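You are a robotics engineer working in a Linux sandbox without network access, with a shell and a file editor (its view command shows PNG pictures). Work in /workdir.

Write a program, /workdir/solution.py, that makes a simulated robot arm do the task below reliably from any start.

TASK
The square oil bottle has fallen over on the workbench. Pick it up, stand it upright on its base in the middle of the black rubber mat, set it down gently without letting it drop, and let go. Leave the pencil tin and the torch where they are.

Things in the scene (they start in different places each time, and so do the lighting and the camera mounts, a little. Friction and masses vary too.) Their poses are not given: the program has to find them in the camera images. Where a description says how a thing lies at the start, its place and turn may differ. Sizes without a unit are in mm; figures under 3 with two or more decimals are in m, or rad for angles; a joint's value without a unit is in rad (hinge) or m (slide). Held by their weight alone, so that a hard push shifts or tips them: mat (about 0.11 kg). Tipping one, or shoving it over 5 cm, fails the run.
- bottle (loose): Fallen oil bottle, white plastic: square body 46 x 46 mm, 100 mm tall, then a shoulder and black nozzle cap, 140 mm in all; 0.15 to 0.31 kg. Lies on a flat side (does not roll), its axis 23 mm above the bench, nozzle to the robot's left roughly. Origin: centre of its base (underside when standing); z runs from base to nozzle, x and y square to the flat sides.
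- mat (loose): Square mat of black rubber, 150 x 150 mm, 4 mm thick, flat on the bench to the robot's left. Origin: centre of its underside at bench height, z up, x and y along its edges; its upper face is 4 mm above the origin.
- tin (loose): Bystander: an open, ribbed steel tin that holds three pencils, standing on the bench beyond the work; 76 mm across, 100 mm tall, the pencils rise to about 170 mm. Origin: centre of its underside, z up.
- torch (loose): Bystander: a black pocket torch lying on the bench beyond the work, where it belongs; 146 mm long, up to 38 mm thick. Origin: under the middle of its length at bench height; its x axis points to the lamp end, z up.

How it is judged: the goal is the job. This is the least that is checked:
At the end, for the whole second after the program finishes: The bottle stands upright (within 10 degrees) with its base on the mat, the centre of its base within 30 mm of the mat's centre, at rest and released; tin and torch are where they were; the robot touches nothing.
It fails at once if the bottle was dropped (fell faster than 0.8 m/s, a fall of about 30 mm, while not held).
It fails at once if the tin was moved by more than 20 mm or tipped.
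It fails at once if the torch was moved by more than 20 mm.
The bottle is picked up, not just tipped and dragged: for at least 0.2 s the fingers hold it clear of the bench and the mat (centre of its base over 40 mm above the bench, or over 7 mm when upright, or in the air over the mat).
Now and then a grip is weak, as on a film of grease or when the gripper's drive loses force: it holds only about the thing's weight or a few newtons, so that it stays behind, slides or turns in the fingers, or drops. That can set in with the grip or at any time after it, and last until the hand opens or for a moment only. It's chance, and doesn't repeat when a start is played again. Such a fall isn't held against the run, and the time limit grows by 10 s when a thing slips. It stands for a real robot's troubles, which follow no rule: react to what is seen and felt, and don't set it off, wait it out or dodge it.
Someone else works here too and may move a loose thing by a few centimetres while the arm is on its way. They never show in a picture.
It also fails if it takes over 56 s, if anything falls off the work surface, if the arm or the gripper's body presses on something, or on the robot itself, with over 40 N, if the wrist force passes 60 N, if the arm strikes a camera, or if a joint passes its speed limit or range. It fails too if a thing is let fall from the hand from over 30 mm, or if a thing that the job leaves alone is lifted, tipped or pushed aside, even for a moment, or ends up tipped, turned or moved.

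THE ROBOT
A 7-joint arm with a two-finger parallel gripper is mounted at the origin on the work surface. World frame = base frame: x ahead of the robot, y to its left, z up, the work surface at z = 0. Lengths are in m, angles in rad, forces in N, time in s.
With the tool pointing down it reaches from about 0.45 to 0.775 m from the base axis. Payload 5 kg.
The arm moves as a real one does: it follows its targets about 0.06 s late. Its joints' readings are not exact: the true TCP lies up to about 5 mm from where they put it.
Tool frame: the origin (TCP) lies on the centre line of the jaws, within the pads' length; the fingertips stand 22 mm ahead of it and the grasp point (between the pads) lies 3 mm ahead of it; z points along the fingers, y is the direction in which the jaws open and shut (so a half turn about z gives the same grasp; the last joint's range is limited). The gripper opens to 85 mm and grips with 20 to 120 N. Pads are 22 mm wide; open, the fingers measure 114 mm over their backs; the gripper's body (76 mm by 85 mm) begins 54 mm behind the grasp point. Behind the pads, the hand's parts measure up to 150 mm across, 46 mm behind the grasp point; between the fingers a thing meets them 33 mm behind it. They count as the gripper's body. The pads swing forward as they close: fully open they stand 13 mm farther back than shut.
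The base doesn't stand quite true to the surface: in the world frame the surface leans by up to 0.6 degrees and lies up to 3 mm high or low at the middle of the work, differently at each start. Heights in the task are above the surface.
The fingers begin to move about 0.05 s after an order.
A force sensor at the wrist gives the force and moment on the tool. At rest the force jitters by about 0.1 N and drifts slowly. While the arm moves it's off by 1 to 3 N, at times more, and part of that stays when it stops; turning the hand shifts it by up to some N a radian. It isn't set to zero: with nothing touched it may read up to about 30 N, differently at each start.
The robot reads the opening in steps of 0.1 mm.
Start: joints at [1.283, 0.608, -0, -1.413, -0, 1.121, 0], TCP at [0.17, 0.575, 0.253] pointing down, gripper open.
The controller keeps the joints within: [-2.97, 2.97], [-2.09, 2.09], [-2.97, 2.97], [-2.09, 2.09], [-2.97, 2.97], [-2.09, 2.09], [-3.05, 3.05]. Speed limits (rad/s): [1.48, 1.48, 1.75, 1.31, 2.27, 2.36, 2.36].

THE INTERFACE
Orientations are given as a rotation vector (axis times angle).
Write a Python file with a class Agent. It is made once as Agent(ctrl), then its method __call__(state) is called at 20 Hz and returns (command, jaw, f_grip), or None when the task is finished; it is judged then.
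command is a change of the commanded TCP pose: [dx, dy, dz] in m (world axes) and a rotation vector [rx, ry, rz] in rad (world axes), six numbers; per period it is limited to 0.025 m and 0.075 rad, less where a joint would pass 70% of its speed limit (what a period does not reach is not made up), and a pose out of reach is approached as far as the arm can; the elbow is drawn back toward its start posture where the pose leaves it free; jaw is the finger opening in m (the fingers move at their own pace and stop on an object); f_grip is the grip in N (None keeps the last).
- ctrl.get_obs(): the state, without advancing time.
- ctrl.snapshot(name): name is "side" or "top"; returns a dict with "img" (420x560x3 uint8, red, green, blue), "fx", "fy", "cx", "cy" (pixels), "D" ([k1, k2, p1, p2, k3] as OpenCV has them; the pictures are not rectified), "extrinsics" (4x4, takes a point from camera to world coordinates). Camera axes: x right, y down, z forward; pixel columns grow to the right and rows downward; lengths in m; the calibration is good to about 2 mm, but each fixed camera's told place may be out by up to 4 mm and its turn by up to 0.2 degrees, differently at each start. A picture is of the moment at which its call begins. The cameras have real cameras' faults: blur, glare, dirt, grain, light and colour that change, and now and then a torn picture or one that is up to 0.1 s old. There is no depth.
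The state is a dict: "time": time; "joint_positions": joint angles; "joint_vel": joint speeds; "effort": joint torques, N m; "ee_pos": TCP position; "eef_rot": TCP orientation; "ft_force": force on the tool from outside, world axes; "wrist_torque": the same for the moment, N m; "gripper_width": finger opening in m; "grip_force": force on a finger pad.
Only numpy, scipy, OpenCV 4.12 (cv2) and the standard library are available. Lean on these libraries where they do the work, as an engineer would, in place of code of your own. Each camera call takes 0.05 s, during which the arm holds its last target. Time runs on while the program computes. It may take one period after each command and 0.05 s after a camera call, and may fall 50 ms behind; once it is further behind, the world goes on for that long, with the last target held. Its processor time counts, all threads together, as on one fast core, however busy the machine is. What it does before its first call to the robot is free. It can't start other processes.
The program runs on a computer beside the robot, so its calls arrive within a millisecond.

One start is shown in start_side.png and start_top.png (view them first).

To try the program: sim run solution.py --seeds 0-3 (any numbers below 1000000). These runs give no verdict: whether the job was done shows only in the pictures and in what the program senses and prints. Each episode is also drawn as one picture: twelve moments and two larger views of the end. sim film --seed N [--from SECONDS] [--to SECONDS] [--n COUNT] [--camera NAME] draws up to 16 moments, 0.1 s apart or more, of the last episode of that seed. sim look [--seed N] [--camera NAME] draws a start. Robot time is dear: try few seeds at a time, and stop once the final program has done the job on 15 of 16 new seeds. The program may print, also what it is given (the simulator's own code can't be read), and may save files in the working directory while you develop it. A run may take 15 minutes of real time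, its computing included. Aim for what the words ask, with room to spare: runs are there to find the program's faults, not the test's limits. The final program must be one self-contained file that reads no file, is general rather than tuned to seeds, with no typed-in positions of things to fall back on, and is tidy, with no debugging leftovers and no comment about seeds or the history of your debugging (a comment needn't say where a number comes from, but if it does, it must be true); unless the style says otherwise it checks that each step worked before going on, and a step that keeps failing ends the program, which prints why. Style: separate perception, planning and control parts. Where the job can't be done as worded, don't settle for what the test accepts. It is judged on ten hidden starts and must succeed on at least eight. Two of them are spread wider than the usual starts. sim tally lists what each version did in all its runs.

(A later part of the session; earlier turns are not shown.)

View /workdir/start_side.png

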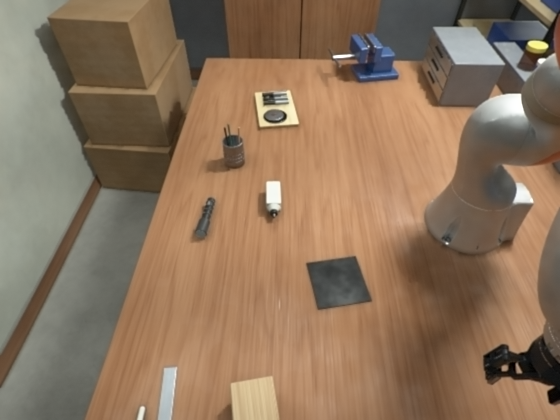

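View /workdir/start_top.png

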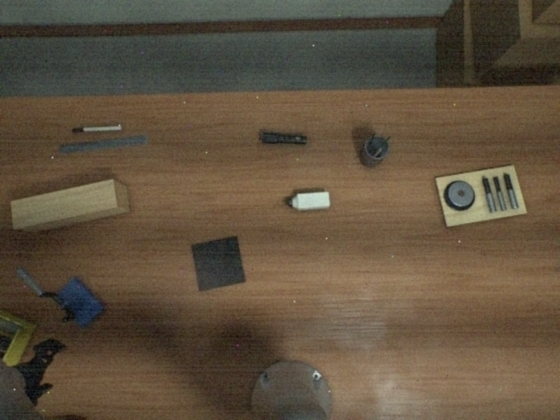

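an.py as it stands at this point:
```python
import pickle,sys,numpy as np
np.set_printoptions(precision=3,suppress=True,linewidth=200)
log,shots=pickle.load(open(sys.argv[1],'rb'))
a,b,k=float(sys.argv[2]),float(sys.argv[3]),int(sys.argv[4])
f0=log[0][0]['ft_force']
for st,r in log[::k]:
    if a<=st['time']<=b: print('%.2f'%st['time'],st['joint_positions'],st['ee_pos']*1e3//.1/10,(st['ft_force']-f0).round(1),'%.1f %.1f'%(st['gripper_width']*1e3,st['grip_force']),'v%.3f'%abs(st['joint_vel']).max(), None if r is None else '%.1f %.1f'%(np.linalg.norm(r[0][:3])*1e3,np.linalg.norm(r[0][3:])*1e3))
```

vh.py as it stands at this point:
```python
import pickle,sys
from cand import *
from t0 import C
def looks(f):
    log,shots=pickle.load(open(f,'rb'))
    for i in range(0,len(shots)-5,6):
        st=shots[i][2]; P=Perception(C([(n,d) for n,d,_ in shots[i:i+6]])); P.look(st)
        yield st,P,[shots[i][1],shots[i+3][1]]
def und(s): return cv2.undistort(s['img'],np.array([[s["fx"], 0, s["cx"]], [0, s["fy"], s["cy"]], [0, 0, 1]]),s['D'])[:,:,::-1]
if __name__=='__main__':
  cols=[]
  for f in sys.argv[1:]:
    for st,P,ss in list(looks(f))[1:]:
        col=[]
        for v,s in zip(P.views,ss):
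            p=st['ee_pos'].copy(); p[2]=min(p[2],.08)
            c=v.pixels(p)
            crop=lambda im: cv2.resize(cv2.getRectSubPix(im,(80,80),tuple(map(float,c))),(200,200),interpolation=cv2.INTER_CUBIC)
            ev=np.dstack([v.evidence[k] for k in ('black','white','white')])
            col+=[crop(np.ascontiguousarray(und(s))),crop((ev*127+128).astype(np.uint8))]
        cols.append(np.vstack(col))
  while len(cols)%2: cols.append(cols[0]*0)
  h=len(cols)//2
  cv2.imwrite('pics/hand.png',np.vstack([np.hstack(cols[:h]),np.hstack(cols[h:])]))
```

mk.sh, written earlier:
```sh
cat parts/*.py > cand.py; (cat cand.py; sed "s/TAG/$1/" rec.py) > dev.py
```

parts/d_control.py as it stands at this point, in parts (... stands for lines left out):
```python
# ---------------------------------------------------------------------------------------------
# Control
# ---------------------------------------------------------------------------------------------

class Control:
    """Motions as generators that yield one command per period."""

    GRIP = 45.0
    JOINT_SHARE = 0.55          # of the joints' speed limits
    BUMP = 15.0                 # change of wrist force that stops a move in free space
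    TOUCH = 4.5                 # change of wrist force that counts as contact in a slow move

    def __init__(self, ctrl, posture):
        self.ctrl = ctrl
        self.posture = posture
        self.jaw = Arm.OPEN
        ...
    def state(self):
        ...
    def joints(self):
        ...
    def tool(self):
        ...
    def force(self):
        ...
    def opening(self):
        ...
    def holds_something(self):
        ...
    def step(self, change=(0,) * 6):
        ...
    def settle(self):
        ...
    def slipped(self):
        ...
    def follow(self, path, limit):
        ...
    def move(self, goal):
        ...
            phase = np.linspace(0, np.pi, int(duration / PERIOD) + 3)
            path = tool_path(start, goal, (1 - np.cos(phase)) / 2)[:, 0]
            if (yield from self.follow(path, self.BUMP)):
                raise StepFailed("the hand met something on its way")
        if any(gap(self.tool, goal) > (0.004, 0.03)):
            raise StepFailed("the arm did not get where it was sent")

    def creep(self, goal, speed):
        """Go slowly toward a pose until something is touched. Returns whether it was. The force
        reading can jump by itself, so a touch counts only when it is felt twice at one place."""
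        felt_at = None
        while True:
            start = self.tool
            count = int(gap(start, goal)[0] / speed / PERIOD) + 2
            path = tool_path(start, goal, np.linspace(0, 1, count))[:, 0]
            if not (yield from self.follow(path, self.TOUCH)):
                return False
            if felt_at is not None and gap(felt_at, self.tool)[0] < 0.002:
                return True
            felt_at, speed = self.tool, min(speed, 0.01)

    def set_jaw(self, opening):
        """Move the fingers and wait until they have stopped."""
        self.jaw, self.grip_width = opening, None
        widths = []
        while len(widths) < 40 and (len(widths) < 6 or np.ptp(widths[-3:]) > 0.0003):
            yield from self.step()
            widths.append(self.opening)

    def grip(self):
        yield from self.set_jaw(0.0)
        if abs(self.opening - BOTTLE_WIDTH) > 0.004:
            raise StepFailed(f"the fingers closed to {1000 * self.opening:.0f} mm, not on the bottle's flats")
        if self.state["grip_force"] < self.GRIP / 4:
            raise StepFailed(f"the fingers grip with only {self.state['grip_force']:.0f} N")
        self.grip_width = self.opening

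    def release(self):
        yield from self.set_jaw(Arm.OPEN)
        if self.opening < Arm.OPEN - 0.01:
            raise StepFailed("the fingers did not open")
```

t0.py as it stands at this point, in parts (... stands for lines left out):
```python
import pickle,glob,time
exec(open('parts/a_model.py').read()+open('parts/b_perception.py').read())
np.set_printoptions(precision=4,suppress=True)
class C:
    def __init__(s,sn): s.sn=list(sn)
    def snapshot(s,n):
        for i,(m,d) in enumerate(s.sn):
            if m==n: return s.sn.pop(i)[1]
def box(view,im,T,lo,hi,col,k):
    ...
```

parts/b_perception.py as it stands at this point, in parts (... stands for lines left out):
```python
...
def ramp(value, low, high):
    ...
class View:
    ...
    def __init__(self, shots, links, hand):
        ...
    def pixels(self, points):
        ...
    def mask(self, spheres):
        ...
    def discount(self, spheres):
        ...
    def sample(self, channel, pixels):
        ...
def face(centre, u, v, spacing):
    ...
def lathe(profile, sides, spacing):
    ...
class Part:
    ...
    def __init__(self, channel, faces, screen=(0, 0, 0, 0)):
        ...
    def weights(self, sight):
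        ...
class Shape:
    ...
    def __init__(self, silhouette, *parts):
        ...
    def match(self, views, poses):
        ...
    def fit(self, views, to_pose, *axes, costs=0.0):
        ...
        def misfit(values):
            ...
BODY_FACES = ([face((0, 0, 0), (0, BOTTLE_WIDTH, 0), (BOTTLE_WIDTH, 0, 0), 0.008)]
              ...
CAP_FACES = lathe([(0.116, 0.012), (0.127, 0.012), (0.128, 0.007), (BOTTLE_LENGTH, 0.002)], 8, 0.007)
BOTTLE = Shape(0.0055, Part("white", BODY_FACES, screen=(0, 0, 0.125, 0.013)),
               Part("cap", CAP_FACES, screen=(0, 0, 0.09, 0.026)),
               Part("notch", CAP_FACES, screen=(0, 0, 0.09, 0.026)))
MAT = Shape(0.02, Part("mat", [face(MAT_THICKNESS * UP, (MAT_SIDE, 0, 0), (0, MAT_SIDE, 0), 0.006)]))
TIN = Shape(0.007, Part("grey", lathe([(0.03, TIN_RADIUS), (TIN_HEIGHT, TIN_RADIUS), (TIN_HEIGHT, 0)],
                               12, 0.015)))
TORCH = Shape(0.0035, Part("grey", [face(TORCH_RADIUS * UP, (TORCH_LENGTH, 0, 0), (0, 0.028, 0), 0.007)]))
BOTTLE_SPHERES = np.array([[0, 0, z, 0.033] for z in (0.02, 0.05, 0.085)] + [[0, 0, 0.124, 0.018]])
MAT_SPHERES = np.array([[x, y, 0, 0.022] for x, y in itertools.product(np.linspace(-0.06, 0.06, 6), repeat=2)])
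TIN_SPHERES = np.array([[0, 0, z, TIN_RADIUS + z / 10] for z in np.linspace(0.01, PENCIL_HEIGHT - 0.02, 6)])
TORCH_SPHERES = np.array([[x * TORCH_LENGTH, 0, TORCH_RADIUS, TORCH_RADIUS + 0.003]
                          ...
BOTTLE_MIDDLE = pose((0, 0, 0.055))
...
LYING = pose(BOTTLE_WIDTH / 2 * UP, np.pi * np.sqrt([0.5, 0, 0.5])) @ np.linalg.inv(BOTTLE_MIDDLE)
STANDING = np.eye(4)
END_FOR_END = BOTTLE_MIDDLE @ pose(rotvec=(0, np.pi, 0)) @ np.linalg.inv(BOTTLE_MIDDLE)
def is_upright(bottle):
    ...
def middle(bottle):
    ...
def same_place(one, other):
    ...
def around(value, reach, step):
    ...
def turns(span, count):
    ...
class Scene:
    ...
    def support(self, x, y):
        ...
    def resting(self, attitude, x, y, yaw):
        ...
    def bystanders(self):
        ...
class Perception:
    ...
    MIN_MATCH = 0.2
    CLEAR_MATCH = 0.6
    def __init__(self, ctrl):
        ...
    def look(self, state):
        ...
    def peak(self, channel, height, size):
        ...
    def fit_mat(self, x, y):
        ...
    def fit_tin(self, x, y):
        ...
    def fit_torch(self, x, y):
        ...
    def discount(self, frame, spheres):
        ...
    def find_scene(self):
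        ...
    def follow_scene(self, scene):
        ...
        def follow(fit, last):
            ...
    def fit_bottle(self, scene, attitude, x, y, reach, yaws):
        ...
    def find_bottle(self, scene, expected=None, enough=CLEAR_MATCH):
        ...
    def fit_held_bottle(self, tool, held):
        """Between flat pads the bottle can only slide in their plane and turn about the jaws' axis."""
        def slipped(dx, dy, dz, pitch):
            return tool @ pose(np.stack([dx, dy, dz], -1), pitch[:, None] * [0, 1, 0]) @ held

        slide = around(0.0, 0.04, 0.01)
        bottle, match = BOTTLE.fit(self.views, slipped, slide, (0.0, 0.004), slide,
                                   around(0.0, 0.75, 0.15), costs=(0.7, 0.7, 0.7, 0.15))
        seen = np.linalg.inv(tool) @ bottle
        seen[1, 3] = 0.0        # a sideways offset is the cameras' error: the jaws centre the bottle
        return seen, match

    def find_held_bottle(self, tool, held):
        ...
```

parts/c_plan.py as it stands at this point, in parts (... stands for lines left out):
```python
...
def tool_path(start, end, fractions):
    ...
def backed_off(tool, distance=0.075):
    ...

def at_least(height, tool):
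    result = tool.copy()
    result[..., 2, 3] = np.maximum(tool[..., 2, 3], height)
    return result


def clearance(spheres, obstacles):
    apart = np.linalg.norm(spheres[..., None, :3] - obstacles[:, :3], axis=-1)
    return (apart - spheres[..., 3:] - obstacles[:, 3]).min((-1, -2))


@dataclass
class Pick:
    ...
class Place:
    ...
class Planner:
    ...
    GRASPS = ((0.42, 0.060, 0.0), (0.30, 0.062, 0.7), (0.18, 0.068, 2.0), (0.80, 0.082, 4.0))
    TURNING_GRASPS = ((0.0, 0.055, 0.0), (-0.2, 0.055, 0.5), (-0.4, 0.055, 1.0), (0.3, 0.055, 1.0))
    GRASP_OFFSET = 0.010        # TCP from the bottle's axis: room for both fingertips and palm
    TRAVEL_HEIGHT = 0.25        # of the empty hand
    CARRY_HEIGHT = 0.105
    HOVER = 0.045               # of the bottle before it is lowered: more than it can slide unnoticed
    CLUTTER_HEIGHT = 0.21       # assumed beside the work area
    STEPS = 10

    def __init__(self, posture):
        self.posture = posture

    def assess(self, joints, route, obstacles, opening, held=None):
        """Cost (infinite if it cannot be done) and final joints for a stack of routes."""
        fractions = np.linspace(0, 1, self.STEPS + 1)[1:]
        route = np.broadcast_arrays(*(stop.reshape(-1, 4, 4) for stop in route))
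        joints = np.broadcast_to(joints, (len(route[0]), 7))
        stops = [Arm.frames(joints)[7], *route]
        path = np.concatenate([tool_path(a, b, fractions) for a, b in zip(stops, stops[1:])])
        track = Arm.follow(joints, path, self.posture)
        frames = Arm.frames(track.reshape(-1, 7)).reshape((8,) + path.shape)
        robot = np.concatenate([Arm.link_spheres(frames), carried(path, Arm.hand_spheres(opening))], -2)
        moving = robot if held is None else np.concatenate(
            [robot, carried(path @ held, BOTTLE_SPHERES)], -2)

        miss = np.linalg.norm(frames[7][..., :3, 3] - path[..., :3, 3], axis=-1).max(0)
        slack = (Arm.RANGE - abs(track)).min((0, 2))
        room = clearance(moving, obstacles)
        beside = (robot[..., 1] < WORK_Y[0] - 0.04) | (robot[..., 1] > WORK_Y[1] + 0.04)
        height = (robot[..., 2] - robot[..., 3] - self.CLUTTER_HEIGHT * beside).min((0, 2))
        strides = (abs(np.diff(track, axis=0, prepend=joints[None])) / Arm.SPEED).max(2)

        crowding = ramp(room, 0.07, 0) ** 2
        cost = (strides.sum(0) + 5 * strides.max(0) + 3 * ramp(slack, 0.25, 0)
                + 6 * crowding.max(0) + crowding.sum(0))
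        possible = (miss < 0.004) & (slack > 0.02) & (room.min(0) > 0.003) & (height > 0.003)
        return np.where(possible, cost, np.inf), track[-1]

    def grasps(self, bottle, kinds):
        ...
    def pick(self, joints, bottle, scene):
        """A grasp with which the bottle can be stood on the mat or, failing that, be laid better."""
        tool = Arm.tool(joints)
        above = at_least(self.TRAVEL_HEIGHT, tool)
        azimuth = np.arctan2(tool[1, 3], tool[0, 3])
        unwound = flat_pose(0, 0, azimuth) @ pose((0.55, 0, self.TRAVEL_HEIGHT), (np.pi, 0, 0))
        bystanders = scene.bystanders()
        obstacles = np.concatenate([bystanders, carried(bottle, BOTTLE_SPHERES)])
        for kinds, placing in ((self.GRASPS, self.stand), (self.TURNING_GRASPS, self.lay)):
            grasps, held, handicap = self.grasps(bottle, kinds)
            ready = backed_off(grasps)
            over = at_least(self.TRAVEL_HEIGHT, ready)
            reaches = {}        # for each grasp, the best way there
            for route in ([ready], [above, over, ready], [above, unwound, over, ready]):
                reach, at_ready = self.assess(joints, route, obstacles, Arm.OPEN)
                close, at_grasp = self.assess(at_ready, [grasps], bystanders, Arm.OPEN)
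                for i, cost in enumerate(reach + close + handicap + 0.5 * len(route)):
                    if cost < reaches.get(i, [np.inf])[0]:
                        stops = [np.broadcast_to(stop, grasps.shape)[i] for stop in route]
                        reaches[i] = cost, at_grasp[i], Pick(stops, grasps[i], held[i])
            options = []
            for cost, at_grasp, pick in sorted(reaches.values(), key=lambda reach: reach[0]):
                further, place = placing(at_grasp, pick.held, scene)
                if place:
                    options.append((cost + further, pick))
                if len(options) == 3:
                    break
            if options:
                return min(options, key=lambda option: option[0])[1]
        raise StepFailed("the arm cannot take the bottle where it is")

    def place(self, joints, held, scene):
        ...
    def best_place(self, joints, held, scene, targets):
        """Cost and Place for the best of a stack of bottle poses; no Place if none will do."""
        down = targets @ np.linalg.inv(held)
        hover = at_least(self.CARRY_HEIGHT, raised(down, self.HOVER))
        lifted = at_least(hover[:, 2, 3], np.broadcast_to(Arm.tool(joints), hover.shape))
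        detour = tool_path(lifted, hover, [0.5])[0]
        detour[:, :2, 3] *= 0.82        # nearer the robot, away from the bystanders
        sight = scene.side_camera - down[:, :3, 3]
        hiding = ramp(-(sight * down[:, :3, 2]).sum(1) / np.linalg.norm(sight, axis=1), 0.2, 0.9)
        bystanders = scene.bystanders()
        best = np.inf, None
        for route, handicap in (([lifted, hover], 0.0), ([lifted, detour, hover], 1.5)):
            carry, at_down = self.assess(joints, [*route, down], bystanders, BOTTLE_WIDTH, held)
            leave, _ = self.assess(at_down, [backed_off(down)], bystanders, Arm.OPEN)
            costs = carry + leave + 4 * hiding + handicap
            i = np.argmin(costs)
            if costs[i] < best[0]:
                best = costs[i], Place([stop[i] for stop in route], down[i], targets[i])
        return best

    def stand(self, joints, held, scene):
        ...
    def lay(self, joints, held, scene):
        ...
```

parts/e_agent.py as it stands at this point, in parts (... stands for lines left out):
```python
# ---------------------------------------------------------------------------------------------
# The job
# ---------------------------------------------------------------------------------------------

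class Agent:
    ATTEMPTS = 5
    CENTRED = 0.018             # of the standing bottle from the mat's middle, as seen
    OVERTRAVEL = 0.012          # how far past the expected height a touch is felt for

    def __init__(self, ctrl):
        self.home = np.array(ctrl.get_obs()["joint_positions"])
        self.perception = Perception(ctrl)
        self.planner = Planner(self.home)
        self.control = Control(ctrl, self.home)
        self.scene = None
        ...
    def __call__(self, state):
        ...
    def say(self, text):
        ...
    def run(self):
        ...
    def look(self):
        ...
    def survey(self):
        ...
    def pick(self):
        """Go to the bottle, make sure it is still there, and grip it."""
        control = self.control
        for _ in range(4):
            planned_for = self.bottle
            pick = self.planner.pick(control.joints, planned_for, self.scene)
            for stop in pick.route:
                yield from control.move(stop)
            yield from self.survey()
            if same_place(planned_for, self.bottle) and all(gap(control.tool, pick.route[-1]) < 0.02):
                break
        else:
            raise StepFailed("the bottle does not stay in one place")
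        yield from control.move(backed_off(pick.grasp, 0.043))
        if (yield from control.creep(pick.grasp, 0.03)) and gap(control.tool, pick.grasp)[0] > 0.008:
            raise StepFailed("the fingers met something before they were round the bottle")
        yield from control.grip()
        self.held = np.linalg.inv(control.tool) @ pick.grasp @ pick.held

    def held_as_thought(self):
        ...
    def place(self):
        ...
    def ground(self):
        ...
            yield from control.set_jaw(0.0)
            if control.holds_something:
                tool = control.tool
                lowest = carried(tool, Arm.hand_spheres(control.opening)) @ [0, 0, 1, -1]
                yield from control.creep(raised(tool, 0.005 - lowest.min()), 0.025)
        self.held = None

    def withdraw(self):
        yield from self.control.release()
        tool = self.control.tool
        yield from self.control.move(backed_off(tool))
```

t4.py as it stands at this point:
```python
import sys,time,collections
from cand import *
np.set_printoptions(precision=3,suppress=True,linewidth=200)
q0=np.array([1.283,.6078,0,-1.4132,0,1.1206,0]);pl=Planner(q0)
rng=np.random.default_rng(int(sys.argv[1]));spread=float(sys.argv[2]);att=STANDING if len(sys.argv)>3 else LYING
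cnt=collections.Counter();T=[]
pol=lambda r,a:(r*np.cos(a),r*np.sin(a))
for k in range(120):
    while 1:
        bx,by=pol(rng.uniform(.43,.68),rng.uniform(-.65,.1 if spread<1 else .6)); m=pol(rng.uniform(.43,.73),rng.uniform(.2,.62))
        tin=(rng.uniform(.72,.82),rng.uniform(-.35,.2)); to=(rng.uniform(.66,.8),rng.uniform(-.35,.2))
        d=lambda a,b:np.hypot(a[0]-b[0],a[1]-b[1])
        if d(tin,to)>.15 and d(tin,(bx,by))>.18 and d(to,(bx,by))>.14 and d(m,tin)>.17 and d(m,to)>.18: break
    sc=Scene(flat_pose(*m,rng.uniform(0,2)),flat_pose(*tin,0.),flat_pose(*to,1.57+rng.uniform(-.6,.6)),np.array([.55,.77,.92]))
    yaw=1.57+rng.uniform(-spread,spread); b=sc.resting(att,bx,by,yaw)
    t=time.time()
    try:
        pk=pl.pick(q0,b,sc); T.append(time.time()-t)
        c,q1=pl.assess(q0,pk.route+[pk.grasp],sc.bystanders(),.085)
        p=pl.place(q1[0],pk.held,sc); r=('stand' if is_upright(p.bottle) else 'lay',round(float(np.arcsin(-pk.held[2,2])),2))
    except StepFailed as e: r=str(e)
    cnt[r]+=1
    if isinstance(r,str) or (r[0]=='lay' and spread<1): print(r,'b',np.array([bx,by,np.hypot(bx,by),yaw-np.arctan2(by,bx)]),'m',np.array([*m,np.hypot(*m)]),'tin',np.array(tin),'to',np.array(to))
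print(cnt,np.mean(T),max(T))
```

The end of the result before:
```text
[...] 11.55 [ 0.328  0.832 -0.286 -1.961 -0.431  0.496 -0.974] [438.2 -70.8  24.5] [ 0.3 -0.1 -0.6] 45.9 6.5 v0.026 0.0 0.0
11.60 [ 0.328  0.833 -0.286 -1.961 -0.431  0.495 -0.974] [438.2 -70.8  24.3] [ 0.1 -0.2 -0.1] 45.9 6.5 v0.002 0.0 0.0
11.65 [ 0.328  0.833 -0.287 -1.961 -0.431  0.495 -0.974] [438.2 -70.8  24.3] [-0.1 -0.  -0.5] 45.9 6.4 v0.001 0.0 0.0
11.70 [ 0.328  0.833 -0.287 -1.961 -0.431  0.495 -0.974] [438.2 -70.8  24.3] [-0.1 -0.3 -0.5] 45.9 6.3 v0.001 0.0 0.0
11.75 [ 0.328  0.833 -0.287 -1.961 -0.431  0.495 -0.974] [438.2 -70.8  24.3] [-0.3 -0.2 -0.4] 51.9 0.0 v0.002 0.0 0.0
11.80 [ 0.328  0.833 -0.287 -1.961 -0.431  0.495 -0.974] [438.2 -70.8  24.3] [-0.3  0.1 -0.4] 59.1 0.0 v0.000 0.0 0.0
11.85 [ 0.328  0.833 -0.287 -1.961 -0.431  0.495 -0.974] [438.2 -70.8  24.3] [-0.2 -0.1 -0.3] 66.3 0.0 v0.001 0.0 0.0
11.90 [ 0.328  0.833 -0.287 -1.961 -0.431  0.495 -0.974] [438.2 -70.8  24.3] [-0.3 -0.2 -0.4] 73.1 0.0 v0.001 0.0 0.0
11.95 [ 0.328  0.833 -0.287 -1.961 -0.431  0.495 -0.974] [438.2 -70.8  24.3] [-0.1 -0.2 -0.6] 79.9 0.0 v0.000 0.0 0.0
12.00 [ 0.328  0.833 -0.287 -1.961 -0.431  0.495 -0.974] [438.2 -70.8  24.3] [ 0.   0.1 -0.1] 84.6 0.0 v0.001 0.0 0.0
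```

```bash
cd /workdir; python3 - <<'E'
p='parts/d_control.py'; s=open(p).read()
s=s.replace("    GRIP = 45.0\n","    GRIP = 30.0\n")
s=s.replace("    BUMP = 15.0 ","    FEEL_SPEED = 0.014          # the fastest at which a hard contact is stopped well within limits\n    BUMP = 15.0 ")
s=s.replace("def creep(self, goal, speed):","def creep(self, goal, speed=FEEL_SPEED):").replace("min(speed, 0.01)","min(speed, 0.008)")
a=s.index("    def grip(self)"); b=s.index("    def release")
s=s[:a]+'''    def grip(self):
        """Close on the bottle, take its weight, and check the hold."""
        yield from self.set_jaw(0.0)
        # The pads swing forward as they close and press the bottle down; a small lift ends that.
        for _ in range(4):
            yield from self.step((0, 0, 0.0005, 0, 0, 0))
        yield from self.settle()
        if abs(self.opening - BOTTLE_WIDTH) > 0.004:
            raise StepFailed(f"the fingers closed to {1000 * self.opening:.0f} mm, not on the bottle's flats")
        if self.state["grip_force"] < self.GRIP / 2:
            raise StepFailed(f"the fingers grip with only {self.state['grip_force']:.0f} N")
        self.grip_width = self.opening

'''+s[b:]
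open(p,'w').write(s)

p='parts/b_perception.py'; s=open(p).read()
s=s.replace('''        seen = np.linalg.inv(tool) @ bottle
        seen[1, 3] = 0.0        # a sideways offset is the cameras' error: the jaws centre the bottle
        return seen, match
''','''        return np.linalg.inv(tool) @ bottle, match
''').replace('''"""Between flat pads the bottle can only slide in their plane and turn about the jaws' axis."""''','''"""Between flat pads the bottle can only slide in their plane and turn about the jaws' axis;
        an offset along that axis takes up the cameras' error."""''')
open(p,'w').write(s)

p='parts/c_plan.py'; s=open(p).read()
s=s.replace('''def clearance(''','''def headroom(tool):
    """How far the hand may go down from a pose before it comes too near the bench or the mat."""
    spheres = carried(tool, Arm.hand_spheres(BOTTLE_WIDTH))
    return max((spheres[:, 2] - spheres[:, 3]).min() - MAT_THICKNESS, 0.0)


def clearance(''')
s=s.replace("def assess(self, joints, route, obstacles, opening, held=None):","def assess(self, joints, route, scene, held=None, bottle=None):")
s=s.replace('''final joints for a stack of routes."""''','''final joints for a stack of routes, with the
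        bottle `held` or a resting `bottle` to keep off."""''')
s=s.replace("        robot = np.concatenate([Arm.link_spheres(frames), carried(path, Arm.hand_spheres(opening))], -2)","        hand = carried(path, Arm.hand_spheres(Arm.OPEN if held is None else BOTTLE_WIDTH))\n        robot = np.concatenate([Arm.link_spheres(frames), hand], -2)")
s=s.replace("room = clearance(moving, obstacles)","room = clearance(moving, scene.bystanders())")
s=s.replace("        return np.where(possible","        if bottle is not None:\n            possible &= clearance(robot, carried(bottle, BOTTLE_SPHERES)).min(0) > 0.008\n        return np.where(possible")
s=s.replace('''        bystanders = scene.bystanders()
        obstacles = np.concatenate([bystanders, carried(bottle, BOTTLE_SPHERES)])
''','').replace("        bystanders = scene.bystanders()\n","")
s=s.replace("route, obstacles, Arm.OPEN)","route, scene, bottle=bottle)").replace("[grasps], bystanders, Arm.OPEN)","[grasps], scene)").replace("down], bystanders, BOTTLE_WIDTH, held)","down], scene, held)").replace("[backed_off(down)], bystanders, Arm.OPEN)","[backed_off(down)], scene)")
open(p,'w').write(s)

p='parts/e_agent.py'; s=open(p).read()
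a=s.index("        yield from control.move(backed_off(pick.grasp"); b=s.index("    def withdraw")
s=s[:a]+'''        yield from control.move(backed_off(pick.grasp, 0.038))
        if (yield from control.creep(pick.grasp)) and gap(control.tool, pick.grasp)[0] > 0.008:
            raise StepFailed("the fingers met something before they were round the bottle")
        held = np.linalg.inv(control.tool) @ pick.grasp @ pick.held
        yield from control.grip()
        self.held = held

    def look_at_held(self):
        """Where the held bottle is seen, and whether it has slid or turned in the fingers."""
        self.look()
        tool = self.control.tool
        in_hand = self.perception.find_held_bottle(tool, self.held)
        seen = tool @ in_hand
        in_hand[1, 3] = 0.0     # the jaws centre the bottle
        shift, angle = gap(self.held @ BOTTLE_MIDDLE, in_hand @ BOTTLE_MIDDLE)
        moved = shift > 0.013 or angle > 0.1
        if moved:
            self.say(f"the bottle has moved in the fingers by {1000 * shift:.0f} mm "
                     f"and {np.degrees(angle):.0f} degrees")
            self.held = in_hand
        return seen, moved

    def place(self):
        """Carry the bottle to its place and lower it until it is felt, or seen, to rest there."""
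        control = self.control
        for _ in range(5):
            place, mat = self.planner.place(control.joints, self.held, self.scene), self.scene.mat
            for stop in place.route:
                yield from control.move(stop)
            seen, moved = self.look_at_held()
            if moved:
                continue
            down = place.down
            if is_upright(place.bottle):
                if np.linalg.norm((self.scene.mat - mat)[:2, 3]) > 0.008:
                    self.say("the mat has moved")
                    continue
                # Aiming the bottle as seen at the mat as seen cancels the cameras' and arm's errors.
                aim = pose((self.scene.mat[:3, 3] - middle(seen)) * (1, 1, 0))
                down = aim @ down
                yield from control.move(aim @ control.tool)
            touched = ((yield from control.creep(raised(down, 0.01), 0.022))
                       or (yield from control.creep(raised(down, -min(0.02, headroom(down))), 0.009)))
            self.say(f"DBG touched {touched} {control.tool[2, 3] - place.down[2, 3]:.4f}")
            self.look_at_held()
            self.bottle = control.tool @ self.held
            error = difference(place.bottle @ BOTTLE_MIDDLE, self.bottle @ BOTTLE_MIDDLE)
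            if np.linalg.norm(error[3:]) < 0.14 and error[2] < (0.018 if touched else 0.008):
                self.held = None
                return
        raise StepFailed("the bottle does not keep still in the fingers")

    def ground(self):
        """After a failure, lower whatever is still in the fingers, so that it will not fall."""
        control = self.control
        if self.held is not None:
            yield from control.set_jaw(0.0)
            if control.holds_something:
                yield from control.creep(raised(control.tool, -headroom(control.tool)))
        self.held = None

'''+s[b:]
s=s.replace("    OVERTRAVEL = 0.012          # how far past the expected height a touch is felt for\n","").replace("CENTRED = 0.018 ","CENTRED = 0.020 ")
open(p,'w').write(s)
E
sed -i 's/,sc.bystanders(),.085)/,sc)/' t4.py; sh mk.sh d; sim run dev.py --seeds 3,5-7
```

```text
seed 3: ran (29.95 s, 1.3 s of it while the program computed)
  peaks (forces smoothed over 0.04 s; joint_speed as a share of its limit): {'wrist_N': 12.92, 'joint_speed': 0.45}; upsets: ['bottle was moved 25 mm at 2.6 s']
  printed:
    DBG find 0.908 [ 0.4523 -0.0976  0.023 ] [0.12  0.993 0.   ]
      0.3 s  the bottle lies at (0.452, -0.098)
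    DBG find 0.539 [ 0.4387 -0.0753  0.023 ] [0.123 0.992 0.   ]
    DBG near 0.539 [ 0.4377 -0.0758  0.023 ] [0.081 0.997 0.   ]
      4.2 s  the bottle lies at (0.438, -0.076)
    DBG find 0.63 [ 0.4378 -0.0765  0.023 ] [0.081 0.997 0.   ]
    DBG near 0.63 [ 0.4378 -0.0764  0.023 ] [0.075 0.997 0.   ]
      5.4 s  the bottle lies at (0.438, -0.076)
      9.9 s  starting over: the fingers grip with only 5 N
    DBG find 0.646 [ 0.438  -0.0761  0.023 ] [0.032 0.999 0.   ]
    DBG near 0.646 [ 0.4381 -0.0761  0.023 ] [0.033 0.999 0.   ]
     11.6 s  the bottle lies at (0.438, -0.076)
    DBG find 0.638 [ 0.4384 -0.0762  0.023 ] [0.032 0.999 0.   ]
    DBG near 0.639 [ 0.4381 -0.0761  0.023 ] [0.033 0.999 0.   ]
     12.6 s  the bottle lies at (0.438, -0.076)
    DBG held 0.57 0.493 [ 0.0061  0.0004  0.0014  0.      0.0147 -0.    ]
     26.5 s  DBG touched True -0.0060
    DBG held 0.532 0.479 [ 0.0071  0.0012  0.0004 -0.      0.0094  0.    ]
    DBG find 0.528 [0.5475 0.1585 0.059 ] [0. 0. 1.]
    DBG near 0.529 [0.5478 0.1591 0.059 ] [0. 0. 1.]
     28.6 s  the bottle stands at (0.548, 0.159)
     28.6 s  done: the bottle stands 3 mm from the mat's middle
    saved data/run_d_5.2393.pkl
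seed 5: ran (20.25 s, 0.7 s of it while the program computed)
  peaks (forces smoothed over 0.04 s; joint_speed as a share of its limit): {'wrist_N': 13.36, 'joint_speed': 0.45}
  printed:
    DBG find 0.935 [ 0.5508 -0.1356  0.023 ] [-0.046  0.999  0.   ]
      0.3 s  the bottle lies at (0.551, -0.136)
    DBG find 0.561 [ 0.5505 -0.1364  0.023 ] [-0.046  0.999  0.   ]
    DBG near 0.562 [ 0.5504 -0.1363  0.023 ] [-0.042  0.999  0.   ]
      4.5 s  the bottle lies at (0.550, -0.136)
    DBG held 0.503 0.446 [ 0.0055 -0.0006  0.0019  0.      0.0468 -0.    ]
     16.8 s  DBG touched True -0.0004
    DBG held 0.501 0.44 [ 0.0041 -0.0007  0.0017 -0.      0.0363  0.    ]
    DBG find 0.488 [0.39   0.2272 0.059 ] [0. 0. 1.]
    DBG near 0.492 [0.3904 0.2271 0.059 ] [0. 0. 1.]
     18.9 s  the bottle stands at (0.390, 0.227)
     18.9 s  done: the bottle stands 2 mm from the mat's middle
    saved data/run_d_2.6262.pkl
seed 6: ran (22.78 s, 0.68 s of it while the program computed)
  peaks (forces smoothed over 0.04 s; joint_speed as a share of its limit): {'wrist_N': 11.41, 'joint_speed': 0.46}
  printed:
    DBG find 1.05 [ 0.5337 -0.2401  0.023 ] [0.477 0.879 0.   ]
      0.3 s  the bottle lies at (0.534, -0.240)
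    DBG find 0.532 [ 0.5326 -0.2416  0.023 ] [0.494 0.869 0.   ]
    DBG near 0.532 [ 0.5327 -0.2412  0.023 ] [0.492 0.871 0.   ]
      4.8 s  the bottle lies at (0.533, -0.241)
    DBG held 0.475 0.393 [ 0.0055 -0.0005 -0.0019  0.     -0.0132 -0.    ]
     19.3 s  DBG touched True -0.0020
    DBG held 0.429 0.357 [ 0.0031 -0.0001 -0.0028 -0.     -0.0463  0.    ]
    DBG find 0.463 [0.5982 0.2778 0.059 ] [0. 0. 1.]
    DBG near 0.462 [0.5982 0.2779 0.059 ] [0. 0. 1.]
     21.5 s  the bottle stands at (0.598, 0.278)
     21.5 s  done: the bottle stands 1 mm from the mat's middle
    saved data/run_d_5.9021.pkl
seed 7: ran (22.27 s, 0.67 s of it while the program computed)
  peaks (forces smoothed over 0.04 s; joint_speed as a share of its limit): {'wrist_N': 9.48, 'joint_speed': 0.42}
  printed:
    DBG find 0.963 [ 0.4561 -0.1558  0.023 ] [0.319 0.948 0.   ]
      0.3 s  the bottle lies at (0.456, -0.156)
    DBG find 0.605 [ 0.4566 -0.1558  0.023 ] [0.315 0.949 0.   ]
    DBG near 0.606 [ 0.4566 -0.1561  0.023 ] [0.321 0.947 0.   ]
      5.6 s  the bottle lies at (0.457, -0.156)
    DBG held 0.524 0.466 [-0.0045  0.0037 -0.0005 -0.      0.0247 -0.    ]
     18.8 s  DBG touched True -0.0036
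    DBG held 0.478 0.438 [-0.0034  0.0044 -0.0005  0.      0.0378  0.    ]
    DBG find 0.53 [0.4147 0.1321 0.059 ] [0. 0. 1.]
    DBG near 0.53 [0.414 0.132 0.059] [0. 0. 1.]
     20.9 s  the bottle stands at (0.414, 0.132)
     20.9 s  done: the bottle stands 0 mm from the mat's middle
    saved data/run_d_3.1043.pkl
seed 3 drawn, picture: /workdir/pics/film_17_3.png
seed 5 drawn, picture: /workdir/pics/film_17_5.png
seed 6 drawn, picture: /workdir/pics/film_17_6.png
seed 7 drawn, picture: /workdir/pics/film_17_7.png
4 run
```

View /workdir/pics/film_17_7.png

```bash
cd /workdir; python3 an.py data/run_d_5.2393.pkl 9 10 1 | cut -c1-6,56-; echo; python3 an.py data/run_d_5.2393.pkl 15.5 28.6 2 | cut -c1-6,56-; cat > t5.py <<'E'
# in-hand sensitivity: give the fit a wrong prior (as after a slip) and see whether it finds the true pose
import sys,glob
from vh import *
import io,contextlib
np.set_printoptions(precision=3,suppress=True,linewidth=200)
res={}
for f in sys.argv[1:]:
    sc=None;held=None
    for st,P,ss in looks(f):
      with contextlib.redirect_stdout(io.StringIO()):
        sc=P.find_scene() if sc is None else P.follow_scene(sc)
        tool=pose(st['ee_pos'],st['eef_rot'])
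        if st['gripper_width']>.06: held=None; continue
        if held is not None or tool[2,2]<-.8: continue
        g,h,_=Planner(None).grasps(LYING,Planner.GRASPS); held=h[np.argmax([(tool@x)[2,2] for x in h])]
        if (tool@held)[2,2]<.999: continue
        B=tool@held
        for name,(dx,dz,p) in dict(none=(0,0,0),p1=(0,0,.15),m1=(0,0,-.15),p3=(0,0,.3),m3=(0,0,-.3),p5=(0,0,.5),m5=(0,0,-.5),up=(0,.025,0),dn=(0,-.025,0),fw=(.02,0,0),bk=(-.02,0,0),mix=(.01,.02,.25),flip=(0,0,np.pi)).items():
            wrong=held@BOTTLE_MIDDLE@pose((dx,0,dz),(0,p,0))@np.linalg.inv(BOTTLE_MIDDLE)
            seen=P.find_held_bottle(tool,wrong)
            d=difference(B@BOTTLE_MIDDLE,tool@seen@BOTTLE_MIDDLE)
            res.setdefault(name,[]).append('%3.0f/%3.0f/%3.0f'%(np.hypot(*d[:2])*1e3,d[2]*1e3,np.degrees(np.linalg.norm(d[3:]))))
for k,v in res.items(): print('%5s'%k,' '.join(v))
E
python3 t5.py data/run_[abd]_*
```

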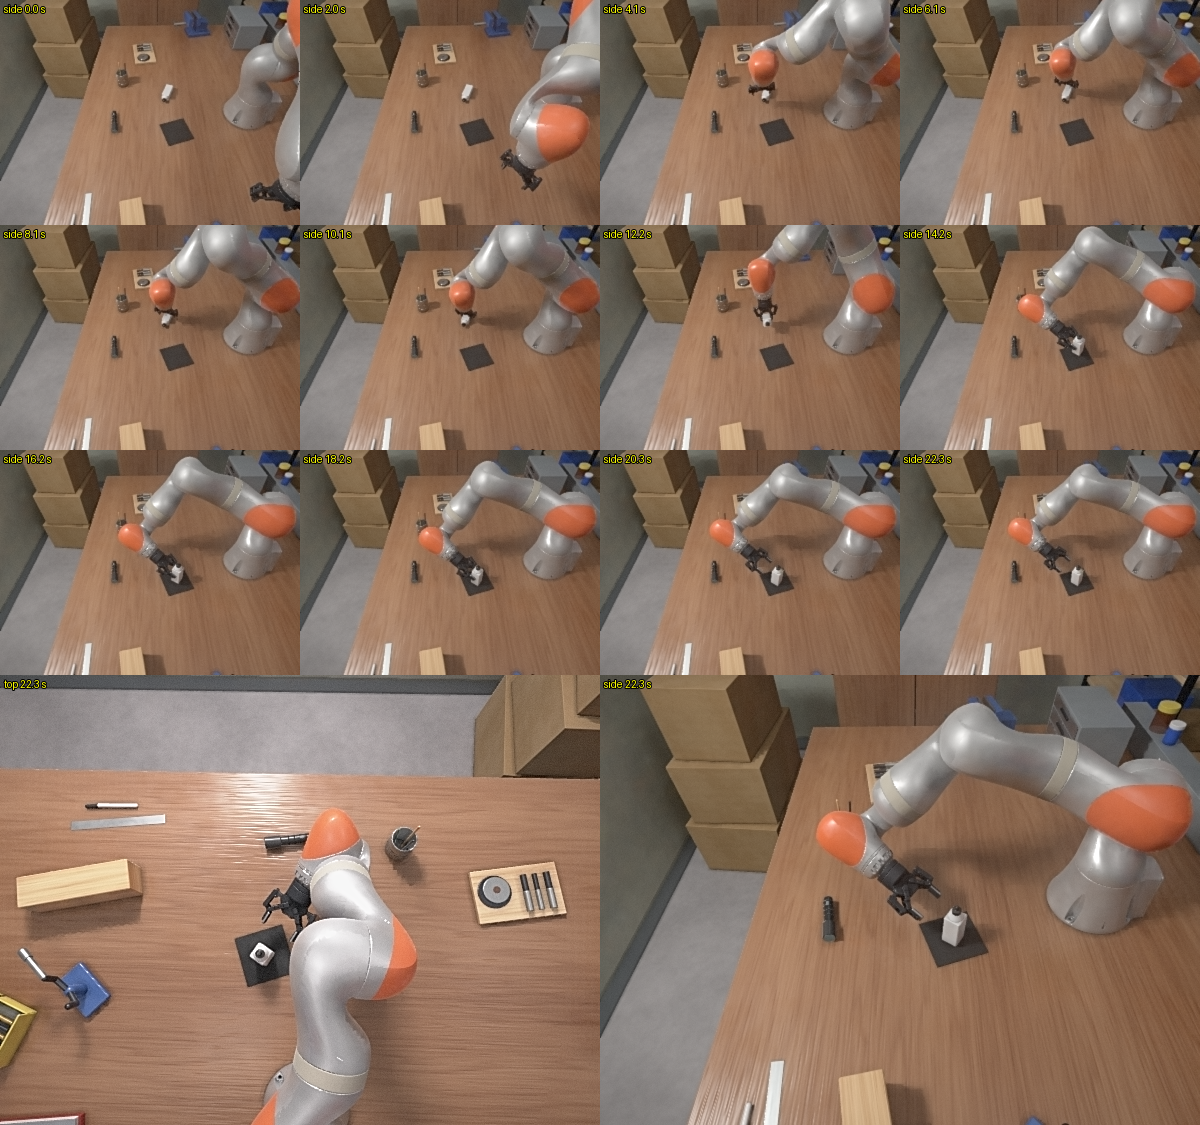

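```text
9.04 [ [438.1 -70.9  33. ] [-0.2  0.1 -0.3] 85.0 0.0 v0.005 0.0 0.0
9.09 [ [438.1 -70.9  33. ] [-0.2 -0.  -0.3] 85.0 0.0 v0.001 0.0 0.0
9.14 [ [438.1 -70.9  33. ] [-0.2 -0.2 -0.5] 85.0 0.0 v0.002 0.0 0.0
9.19 [ [438.1 -70.9  33. ] [-0.1 -0.2 -0.3] 79.5 0.0 v0.001 0.0 0.0
9.24 [ [438.2 -70.9  33. ] [-0.2 -0.1 -0.5] 72.8 0.0 v0.001 0.0 0.0
9.29 [ [438.1 -70.9  33. ] [-0.2 -0.1 -0.3] 65.8 0.0 v0.001 0.0 0.0
9.34 [ [438.1 -70.9  33. ] [-0.2 -0.1 -0.5] 58.6 0.0 v0.001 0.0 0.0
9.39 [ [438.1 -70.9  33. ] [-0.1 -0.  -0.5] 51.1 0.0 v0.001 0.0 0.0
9.44 [ [438.1 -70.9  33.1] [-2.8  4.6 17.3] 46.1 27.6 v0.014 0.0 0.0
9.49 [ [438.2 -70.9  33.2] [-1.6  2.5 10.6] 46.1 28.5 v0.001 0.0 0.0
9.54 [ [438.1 -70.9  33.2] [-1.7  2.6 10.6] 46.1 28.5 v0.000 0.5 0.0
9.59 [ [438.1 -70.9  33.2] [-1.2  0.7  2.4] 45.9 29.7 v0.010 0.5 0.0
9.64 [ [438.1 -70.9  33.6] [-0.3  0.3 -3. ] 45.4 39.7 v0.021 0.5 0.0
9.69 [ [438.1 -70.8  34. ] [-0.8  0.3 -1.3] 45.8 13.4 v0.024 0.5 0.0
9.74 [ [438.1 -70.9  34.5] [-0.3 -0.2 -0.8] 45.9 6.1 v0.023 0.0 0.0
9.79 [ [438.1 -70.9  34.9] [-0.6  0.1 -0.3] 45.9 5.4 v0.010 0.0 0.0
9.84 [ [438.1 -70.9  35. ] [-0.4 -0.1 -0.7] 45.9 5.2 v0.001 0.0 0.0
9.89 [ [438.1 -70.9  35. ] [-0.5 -0.2 -0.4] 45.9 5.2 v0.001 0.0 0.0
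9.94 [ [438.1 -70.9  35. ] [-0.3 -0.2 -0.1] 45.9 5.2 v0.001 0.0 0.0
9.99 [ [438.1 -70.9  35. ] [-0.2 -0.  -0.5] 51.7 0.0 v0.000 0.0 0.0

15.53 ] [438.2 -71.1  41.2] [ 0.1 -0.  -0.4] 85.0 0.0 v0.036 0.7 0.0
15.62 ] [438.2 -71.1  39.8] [ 0.2  0.  -0.1] 85.0 0.0 v0.037 0.7 0.0
15.72 ] [438.2 -71.1  38.5] [ 0.1 -0.2 -0.4] 85.0 0.0 v0.036 0.7 0.0
15.82 ] [438.2 -71.1  37.1] [ 0.1 -0.3 -0.4] 85.0 0.0 v0.035 0.7 0.0
15.93 ] [438.2 -71.1  35.7] [-0.  -0.2 -0.4] 85.0 0.0 v0.036 0.7 0.0
16.02 ] [438.2 -71.1  34.3] [-0.4 -0.4 -0.6] 85.0 0.0 v0.036 0.7 0.0
16.12 ] [438.2 -71.1  33.1] [-0.  -0.2 -0.9] 85.0 0.0 v0.014 0.0 0.0
16.23 ] [438.2 -71.1  33. ] [-0.3 -0.1 -0.3] 85.0 0.0 v0.001 0.0 0.0
16.32 ] [438.2 -71.1  33. ] [-0.4  0.  -0.3] 79.5 0.0 v0.001 0.0 0.0
16.43 ] [438.2 -71.1  33. ] [-0.3 -0.2 -0.5] 65.8 0.0 v0.001 0.0 0.0
16.52 ] [438.2 -71.1  33. ] [-0.1 -0.1 -0.4] 51.1 0.0 v0.001 0.0 0.0
16.62 ] [438.2 -71.1  33.1] [-1.8  2.9 11.8] 46.1 28.3 v0.001 0.0 0.0
16.73 ] [438.2 -71.1  33.2] [-1.4  1.3  3.8] 46.1 29.4 v0.011 0.5 0.0
16.82 ] [438.2 -71.1  34. ] [-0.1 -0.1 -3.2] 46.1 30.5 v0.023 0.5 0.0
16.93 ] [438.2 -71.1  34.9] [-0.2  0.4 -2.5] 46.1 30.5 v0.011 0.0 0.0
17.02 ] [438.2 -71.1  35. ] [ 0. -0. -3.] 46.1 30.5 v0.005 0.7 0.0
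17.19 ] [438.1 -71.1  36. ] [ 0.2  0.3 -3.8] 46.1 30.5 v0.075 3.4 0.0
17.29 ] [438.  -71.1  41.5] [ 0.2 -0.2 -4.5] 46.1 30.5 v0.204 5.6 0.0
17.39 ] [438.1 -71.1  51.8] [ 0.1 -0.4 -3.8] 46.1 30.5 v0.301 6.9 0.0
17.49 ] [438.1 -71.1  65.2] [-0.1  0.2 -4.2] 46.1 30.5 v0.349 7.2 0.0
17.59 ] [438.2 -71.1  79.5] [-0.2  0.4 -3.1] 46.1 30.5 v0.342 6.4 0.0
17.69 ] [438.2 -71.1  92.8] [ 0.5 -0.4 -1.6] 46.1 30.5 v0.284 4.6 0.0
17.79 ] [438.3 -71.1 102.8] [ 0.2  0.5 -1.8] 46.1 30.5 v0.186 2.1 0.0
17.89 ] [438.3 -71.1 108.2] [-0.3  0.  -1.7] 46.1 30.5 v0.061 0.0 0.0
17.99 ] [438.2 -71.1 109. ] [-0.1  0.1 -2.9] 46.1 30.5 v0.008 0.0 0.0
18.09 ] [438.2 -71.1 109. ] [-0.1  0.1 -2.8] 46.1 30.5 v0.015 0.4 2.6
18.19 ] [438.6 -70.7 108.9] [ 0.2 -0.5 -2.9] 46.1 30.5 v0.069 0.9 5.9
18.29 ] [439.6 -69.6 108.9] [ 0.1  0.5 -2.8] 46.1 30.5 v0.141 1.3 9.3
18.39 ] [441.3 -67.8 108.9] [-0.5 -0.3 -2.7] 46.1 30.5 v0.216 1.8 12.6
18.49 ] [443.5 -65.2 108.9] [ 0.1 -0.  -2.3] 46.1 30.5 v0.290 2.3 15.7
18.59 ] [446.4 -62.  108.9] [ 0.1  0.3 -2.7] 46.1 30.5 v0.369 2.7 18.7
18.69 ] [449.9 -58.1 108.9] [-0.8  0.3 -3.2] 46.1 30.5 v0.447 3.1 21.6
18.79 ] [453.8 -53.5 108.9] [-0.2  0.3 -2.7] 46.1 30.5 v0.526 3.6 24.3
18.89 ] [458.3 -48.2 108.9] [ 0.2  0.2 -2.8] 46.1 30.5 v0.598 3.9 26.7
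18.99 ] [463.1 -42.1 108.9] [-0.1  0.3 -2.6] 46.1 30.5 v0.662 4.3 29.0
19.09 ] [468.3 -35.5 108.9] [-0.6 -0.3 -3.2] 46.1 30.5 v0.712 4.6 31.0
19.19 ] [473.7 -28.1 108.9] [-0.4 -0.3 -2.7] 46.1 30.5 v0.743 4.9 32.7
19.29 ] [479.3 -20.2 108.9] [ 0.2 -0.3 -2.9] 46.1 30.5 v0.753 5.2 34.1
19.39 ] [485.  -11.7 108.8] [ 0.1 -0.5 -2.9] 46.1 30.5 v0.745 5.4 35.3
19.49 ] [490.9  -2.7 108.9] [ 0.3 -0.5 -2.6] 46.1 30.5 v0.711 5.6 36.2
19.59 ] [496.6   6.8 108.9] [ 0.1  0.  -2. ] 46.1 30.5 v0.663 5.7 36.7
19.69 ] [502.3  16.7 108.9] [ 0.2  0.2 -2. ] 46.1 30.5 v0.606 5.8 36.9
19.79 ] [507.9  26.8 108.9] [ 0.9 -1.3 -2.1] 46.1 30.6 v0.543 5.9 36.9
19.89 ] [513.2  37.2 108.8] [-0.4 -0.4 -2.1] 46.1 30.6 v0.478 5.8 36.5
19.99 ] [518.2  47.8 108.8] [-0.4 -0.  -2.5] 46.1 30.6 v0.415 5.8 35.8
20.09 ] [523.   58.3 108.8] [-0.1 -0.3 -3. ] 46.1 30.6 v0.425 5.7 34.8
20.19 ] [527.4  68.8 108.8] [-0.1 -0.5 -3.2] 46.1 30.6 v0.427 5.5 33.5
20.29 ] [531.5  79.  108.9] [-0.5  0.3 -3.1] 46.1 30.6 v0.422 5.3 31.9
20.39 ] [535.2  89.  108.8] [-0.6 -1.  -2.8] 46.1 30.6 v0.410 5.0 30.0
20.49 ] [538.5  98.6 108.8] [-0.5 -0.6 -1.4] 46.1 30.6 v0.389 4.7 27.9
20.59 ] [541.4 107.6 108.8] [ 0.1  0.2 -2.4] 46.1 30.6 v0.365 4.3 25.5
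20.69 ] [544.  116.  108.8] [-0.9 -0.9 -2.6] 46.1 30.6 v0.335 3.9 22.9
20.79 ] [546.2 123.6 108.8] [-0.  -0.8 -3. ] 46.1 30.6 v0.299 3.4 20.2
20.89 ] [548.1 130.5 108.8] [ 0.1 -0.2 -1.6] 46.1 30.6 v0.262 2.9 17.2
20.99 ] [549.6 136.4 108.8] [-0.3  0.3 -2.3] 46.1 30.7 v0.220 2.4 14.1
21.09 ] [550.8 141.3 108.8] [-0.4 -0.5 -2.8] 46.1 30.7 v0.179 1.9 10.9
21.19 ] [551.8 145.2 108.8] [ 0.4  0.4 -2.6] 46.1 30.7 v0.138 1.3 7.6
21.29 ] [552.4 148.  108.8] [-0.2 -0.1 -2.3] 46.1 30.7 v0.097 0.7 4.3
21.39 ] [552.8 149.7 108.8] [-0.1  0.1 -2.3] 46.1 30.7 v0.054 0.1 0.9
21.49 ] [552.9 150.3 108.8] [ 0.1 -0.1 -2.3] 46.1 30.7 v0.040 0.0 0.0
21.59 ] [552.9 150.3 108.8] [-0.2 -0.2 -2.4] 46.1 30.7 v0.035 0.4 0.0
22.07 ] [553.  149.7 108.9] [-0.2  0.3 -2.5] 46.1 30.7 v0.042 1.3 0.0
22.18 ] [553.4 147.5 108.8] [-0.  -0.4 -2.1] 46.1 30.7 v0.051 0.4 0.0
22.27 ] [553.6 146.1 108.8] [-0.2 -0.7 -2.3] 46.1 30.7 v0.037 0.0 0.0
22.38 ] [553.6 146.1 108.8] [-0.1  0.1 -2.3] 46.1 30.7 v0.031 1.1 0.0
22.48 ] [553.7 146.1 107.7] [-0.4 -0.  -1.8] 46.1 30.7 v0.039 1.1 0.0
22.57 ] [553.6 146.1 105.5] [-0.2 -0.3 -2.2] 46.1 30.7 v0.038 1.1 0.0
22.68 ] [553.6 146.1 103.3] [-0.4 -0.7 -2.1] 46.1 30.7 v0.036 1.1 0.0
22.77 ] [553.6 146.1 101.1] [ 0.1  0.1 -2.4] 46.1 30.7 v0.035 1.1 0.0
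22.88 ] [553.6 146.1  99. ] [-0.  -0.1 -2.5] 46.1 30.7 v0.035 1.1 0.0
22.98 ] [553.6 146.1  96.8] [ 0.   0.1 -2. ] 46.1 30.7 v0.033 1.1 0.0
23.07 ] [553.6 146.1  94.6] [-0.1  0.3 -2.5] 46.1 30.7 v0.034 1.1 0.0
23.18 ] [553.6 146.1  92.4] [-0.4 -0.4 -2.2] 46.1 30.7 v0.034 1.1 0.0
23.27 ] [553.6 146.1  90.2] [ 0.1 -0.1 -2.2] 46.1 30.7 v0.035 1.1 0.0
23.38 ] [553.6 146.1  88.1] [ 0.3 -0.4 -2.1] 46.1 30.7 v0.035 1.1 0.0
23.48 ] [553.6 146.1  85.9] [ 0.   0.  -2.3] 46.1 30.7 v0.036 1.1 0.0
23.57 ] [553.6 146.1  83.7] [-0.  -0.1 -2.5] 46.1 30.7 v0.037 1.1 0.0
23.68 ] [553.6 146.2  81.5] [-0.3 -0.  -2.1] 46.1 30.7 v0.037 1.1 0.0
23.77 ] [553.6 146.1  79.3] [-0.  -0.2 -2. ] 46.1 30.7 v0.037 1.1 0.0
23.88 ] [553.6 146.1  77.2] [-0.2  0.2 -2.1] 46.1 30.7 v0.037 1.1 0.0
23.98 ] [553.6 146.1  75. ] [-0.2 -0.2 -2. ] 46.1 30.7 v0.037 0.0 0.0
24.07 ] [553.6 146.2  73.9] [-0.1 -0.1 -2.5] 46.1 30.7 v0.015 0.0 0.0
24.18 ] [553.6 146.1  73.8] [ 0.1 -0.1 -1.9] 46.1 30.7 v0.016 0.4 0.0
24.27 ] [553.6 146.1  73. ] [-0.3  0.1 -2.3] 46.1 30.7 v0.017 0.4 0.0
24.38 ] [553.6 146.1  72.1] [ 0.1 -0.1 -2.2] 46.1 30.7 v0.017 0.4 0.0
24.48 ] [553.6 146.2  71.3] [-0.2 -0.1 -2.3] 46.1 30.7 v0.015 0.4 0.0
24.57 ] [553.6 146.1  70.3] [-0.4 -0.1 -2.1] 46.1 30.7 v0.015 0.4 0.0
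24.68 ] [553.6 146.1  69.4] [ 0.3 -0.3 -2.3] 46.1 30.7 v0.015 0.4 0.0
24.77 ] [553.6 146.1  68.6] [ 0.1 -0.3 -2. ] 46.1 30.7 v0.015 0.4 0.0
24.88 ] [553.6 146.1  67.7] [-0.1  0.1 -2.2] 46.1 30.7 v0.014 0.4 0.0
24.98 ] [553.6 146.1  66.8] [ 0.   0.1 -2.2] 46.1 30.7 v0.015 0.4 0.0
25.07 ] [553.6 146.2  65.9] [-0.  -0.1 -2.4] 46.1 30.7 v0.014 0.4 0.0
25.18 ] [553.6 146.1  65. ] [-0.2  0.1 -2.3] 46.1 30.7 v0.015 0.4 0.0
25.27 ] [553.6 146.2  64.1] [ 0.  -0.1 -2.2] 46.1 30.7 v0.015 0.4 0.0
25.38 ] [553.6 146.2  63.2] [ 0.1 -0.1 -2.3] 46.1 30.7 v0.015 0.4 0.0
25.48 ] [553.6 146.1  62.3] [ 0.  -0.2 -2. ] 46.1 30.7 v0.015 0.4 0.0
25.57 ] [553.6 146.1  61.4] [-0.3 -0.1 -2.2] 46.1 30.7 v0.015 0.4 0.0
25.68 ] [553.6 146.1  60.5] [ 0.1 -0.3 -2. ] 46.1 30.7 v0.016 0.4 0.0
25.77 ] [553.6 146.1  59.6] [-0.1 -0.  -1.9] 46.1 30.7 v0.016 0.4 0.0
25.88 ] [553.6 146.1  58.7] [-0.3 -0.1 -2.1] 46.1 30.7 v0.016 0.4 0.0
25.98 ] [553.6 146.1  57.9] [-0.5 -3.3  4.5] 46.1 30.7 v0.016 0.6 0.2
26.07 ] [553.6 146.1  58.1] [-0.6 -1.3  0.1] 46.1 30.7 v0.007 0.0 0.0
26.18 ] [553.6 146.2  58.1] [-0.2 -1.   0. ] 46.1 30.7 v0.006 0.4 0.0
26.27 ] [553.6 146.1  57.9] [-1.2 -4.1  7.8] 46.1 30.8 v0.014 0.6 0.5
26.38 ] [553.6 146.1  58. ] [-0.7 -2.4  2.6] 46.1 30.8 v0.006 0.0 0.0
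26.48 ] [553.6 146.1  58. ] [-0.8 -2.2  2.7] 46.1 30.7 v0.006 0.0 0.0
26.95 ] [553.6 146.1  57.9] [ 0.1 -0.2  0.1] 51.9 0.0 v0.005 0.0 0.0
27.05 ] [553.6 146.2  57.9] [-0.1 -0.   0.3] 66.3 0.0 v0.005 0.0 0.0
27.15 ] [553.6 146.1  57.9] [-0.1 -0.1  0.1] 79.9 0.0 v0.005 0.0 0.0
27.25 ] [553.6 146.2  57.9] [-0.  -0.2  0.2] 85.0 0.0 v0.005 0.0 0.0
27.35 ] [553.6 146.2  57.9] [0.1 0.1 0.4] 85.0 0.0 v0.004 0.7 0.0
27.45 ] [553.8 145.3  58.3] [-0.5  1.1 -0.5] 85.0 0.0 v0.062 3.5 0.0
27.55 ] [555.2 140.4  60.7] [-0.6  1.  -1.3] 85.0 0.0 v0.159 5.7 0.0
27.65 ] [557.8 131.2  64.8] [-0.3  0.2 -0.3] 85.0 0.0 v0.236 7.0 0.0
27.75 ] [560.9 119.2  70.4] [-0.6 -0.1  0.5] 85.0 0.0 v0.275 7.3 0.0
27.85 ] [563.9 106.2  76.3] [ 0.1 -0.4  0.2] 85.0 0.0 v0.274 6.5 0.0
27.95 ] [566.5  94.2  81.7] [ 0.4 -0.7 -0.3] 85.0 0.0 v0.229 4.7 0.0
28.05 ] [568.2  85.   85.9] [-0.1 -0.9  0.6] 85.0 0.0 v0.152 2.1 0.0
28.15 ] [569.1  80.1  88.1] [ 0.4 -1.2  0.2] 85.0 0.0 v0.050 0.0 0.0
28.25 ] [569.2  79.3  88.4] [ 0.  -0.4  0.2] 85.0 0.0 v0.002 0.0 0.0
 none   1/  2/  0  10/ -3/  3   5/  5/  0   2/  4/  0   3/  3/  2   4/  5/  1   4/  5/  1   1/  6/  1
   p1   0/  2/  1  11/ -0/  3   7/  7/  2   2/  4/  0   5/  5/  4   4/  4/  1   4/  5/  1   1/  6/  0
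   m1   3/  2/  4  10/ -2/  3   4/  4/  1   9/  5/  8   4/  4/  3   4/  3/  2   4/  4/  1   6/  4/  7
   p3   1/  2/  0  11/ -2/  4   7/  8/  2   1/  5/  0   5/  5/  3   4/  4/  2   4/  5/  1   1/  6/  1
   m3   2/  3/  4  10/ -2/  3   4/  3/  1  20/  7/ 17   4/  3/  3   4/  4/  2   4/  4/  1   6/  5/  8
   p5   1/  2/  0  11/ -2/  4   9/  7/  4   1/  5/  1   5/  5/  4   4/  5/  1   5/  7/  2   0/  6/  1
   m5   2/  3/  3  10/ -2/  3   4/  4/  1  25/  7/ 23   4/  5/  3   4/  5/  2   3/  5/  0   1/  5/  3
   up   0/  7/  1  10/ -2/  4   6/  7/  0   2/  6/  0   4/  5/  3   4/  6/  1   3/  5/  0   1/  7/  1
   dn   1/ -0/  1  10/ -4/  3   5/  5/  0   2/  4/  0   4/  4/  3   4/  4/  1   4/  5/  1   1/  6/  1
   fw   1/  2/  0   9/ -7/  1   5/  6/  0   1/  8/  0   4/  4/  3   4/  4/  2   4/  5/  1   1/  6/  2
   bk   1/  6/  0  10/ -2/  3   6/  6/  0   2/  6/  0   4/  5/  3   4/  5/  1   4/  6/  1   1/  7/  1
  mix   1/  7/  1  12/ 16/ 11   7/  8/  2   2/ 15/  3   5/  9/  5   4/  5/  1   5/  7/  2   1/  7/  2
 flip   1/ -8/180  12/ -9/178   5/  5/  0   2/  4/  0   8/ -0/178   0/ -2/180   6/ -0/179   1/  6/  1
```

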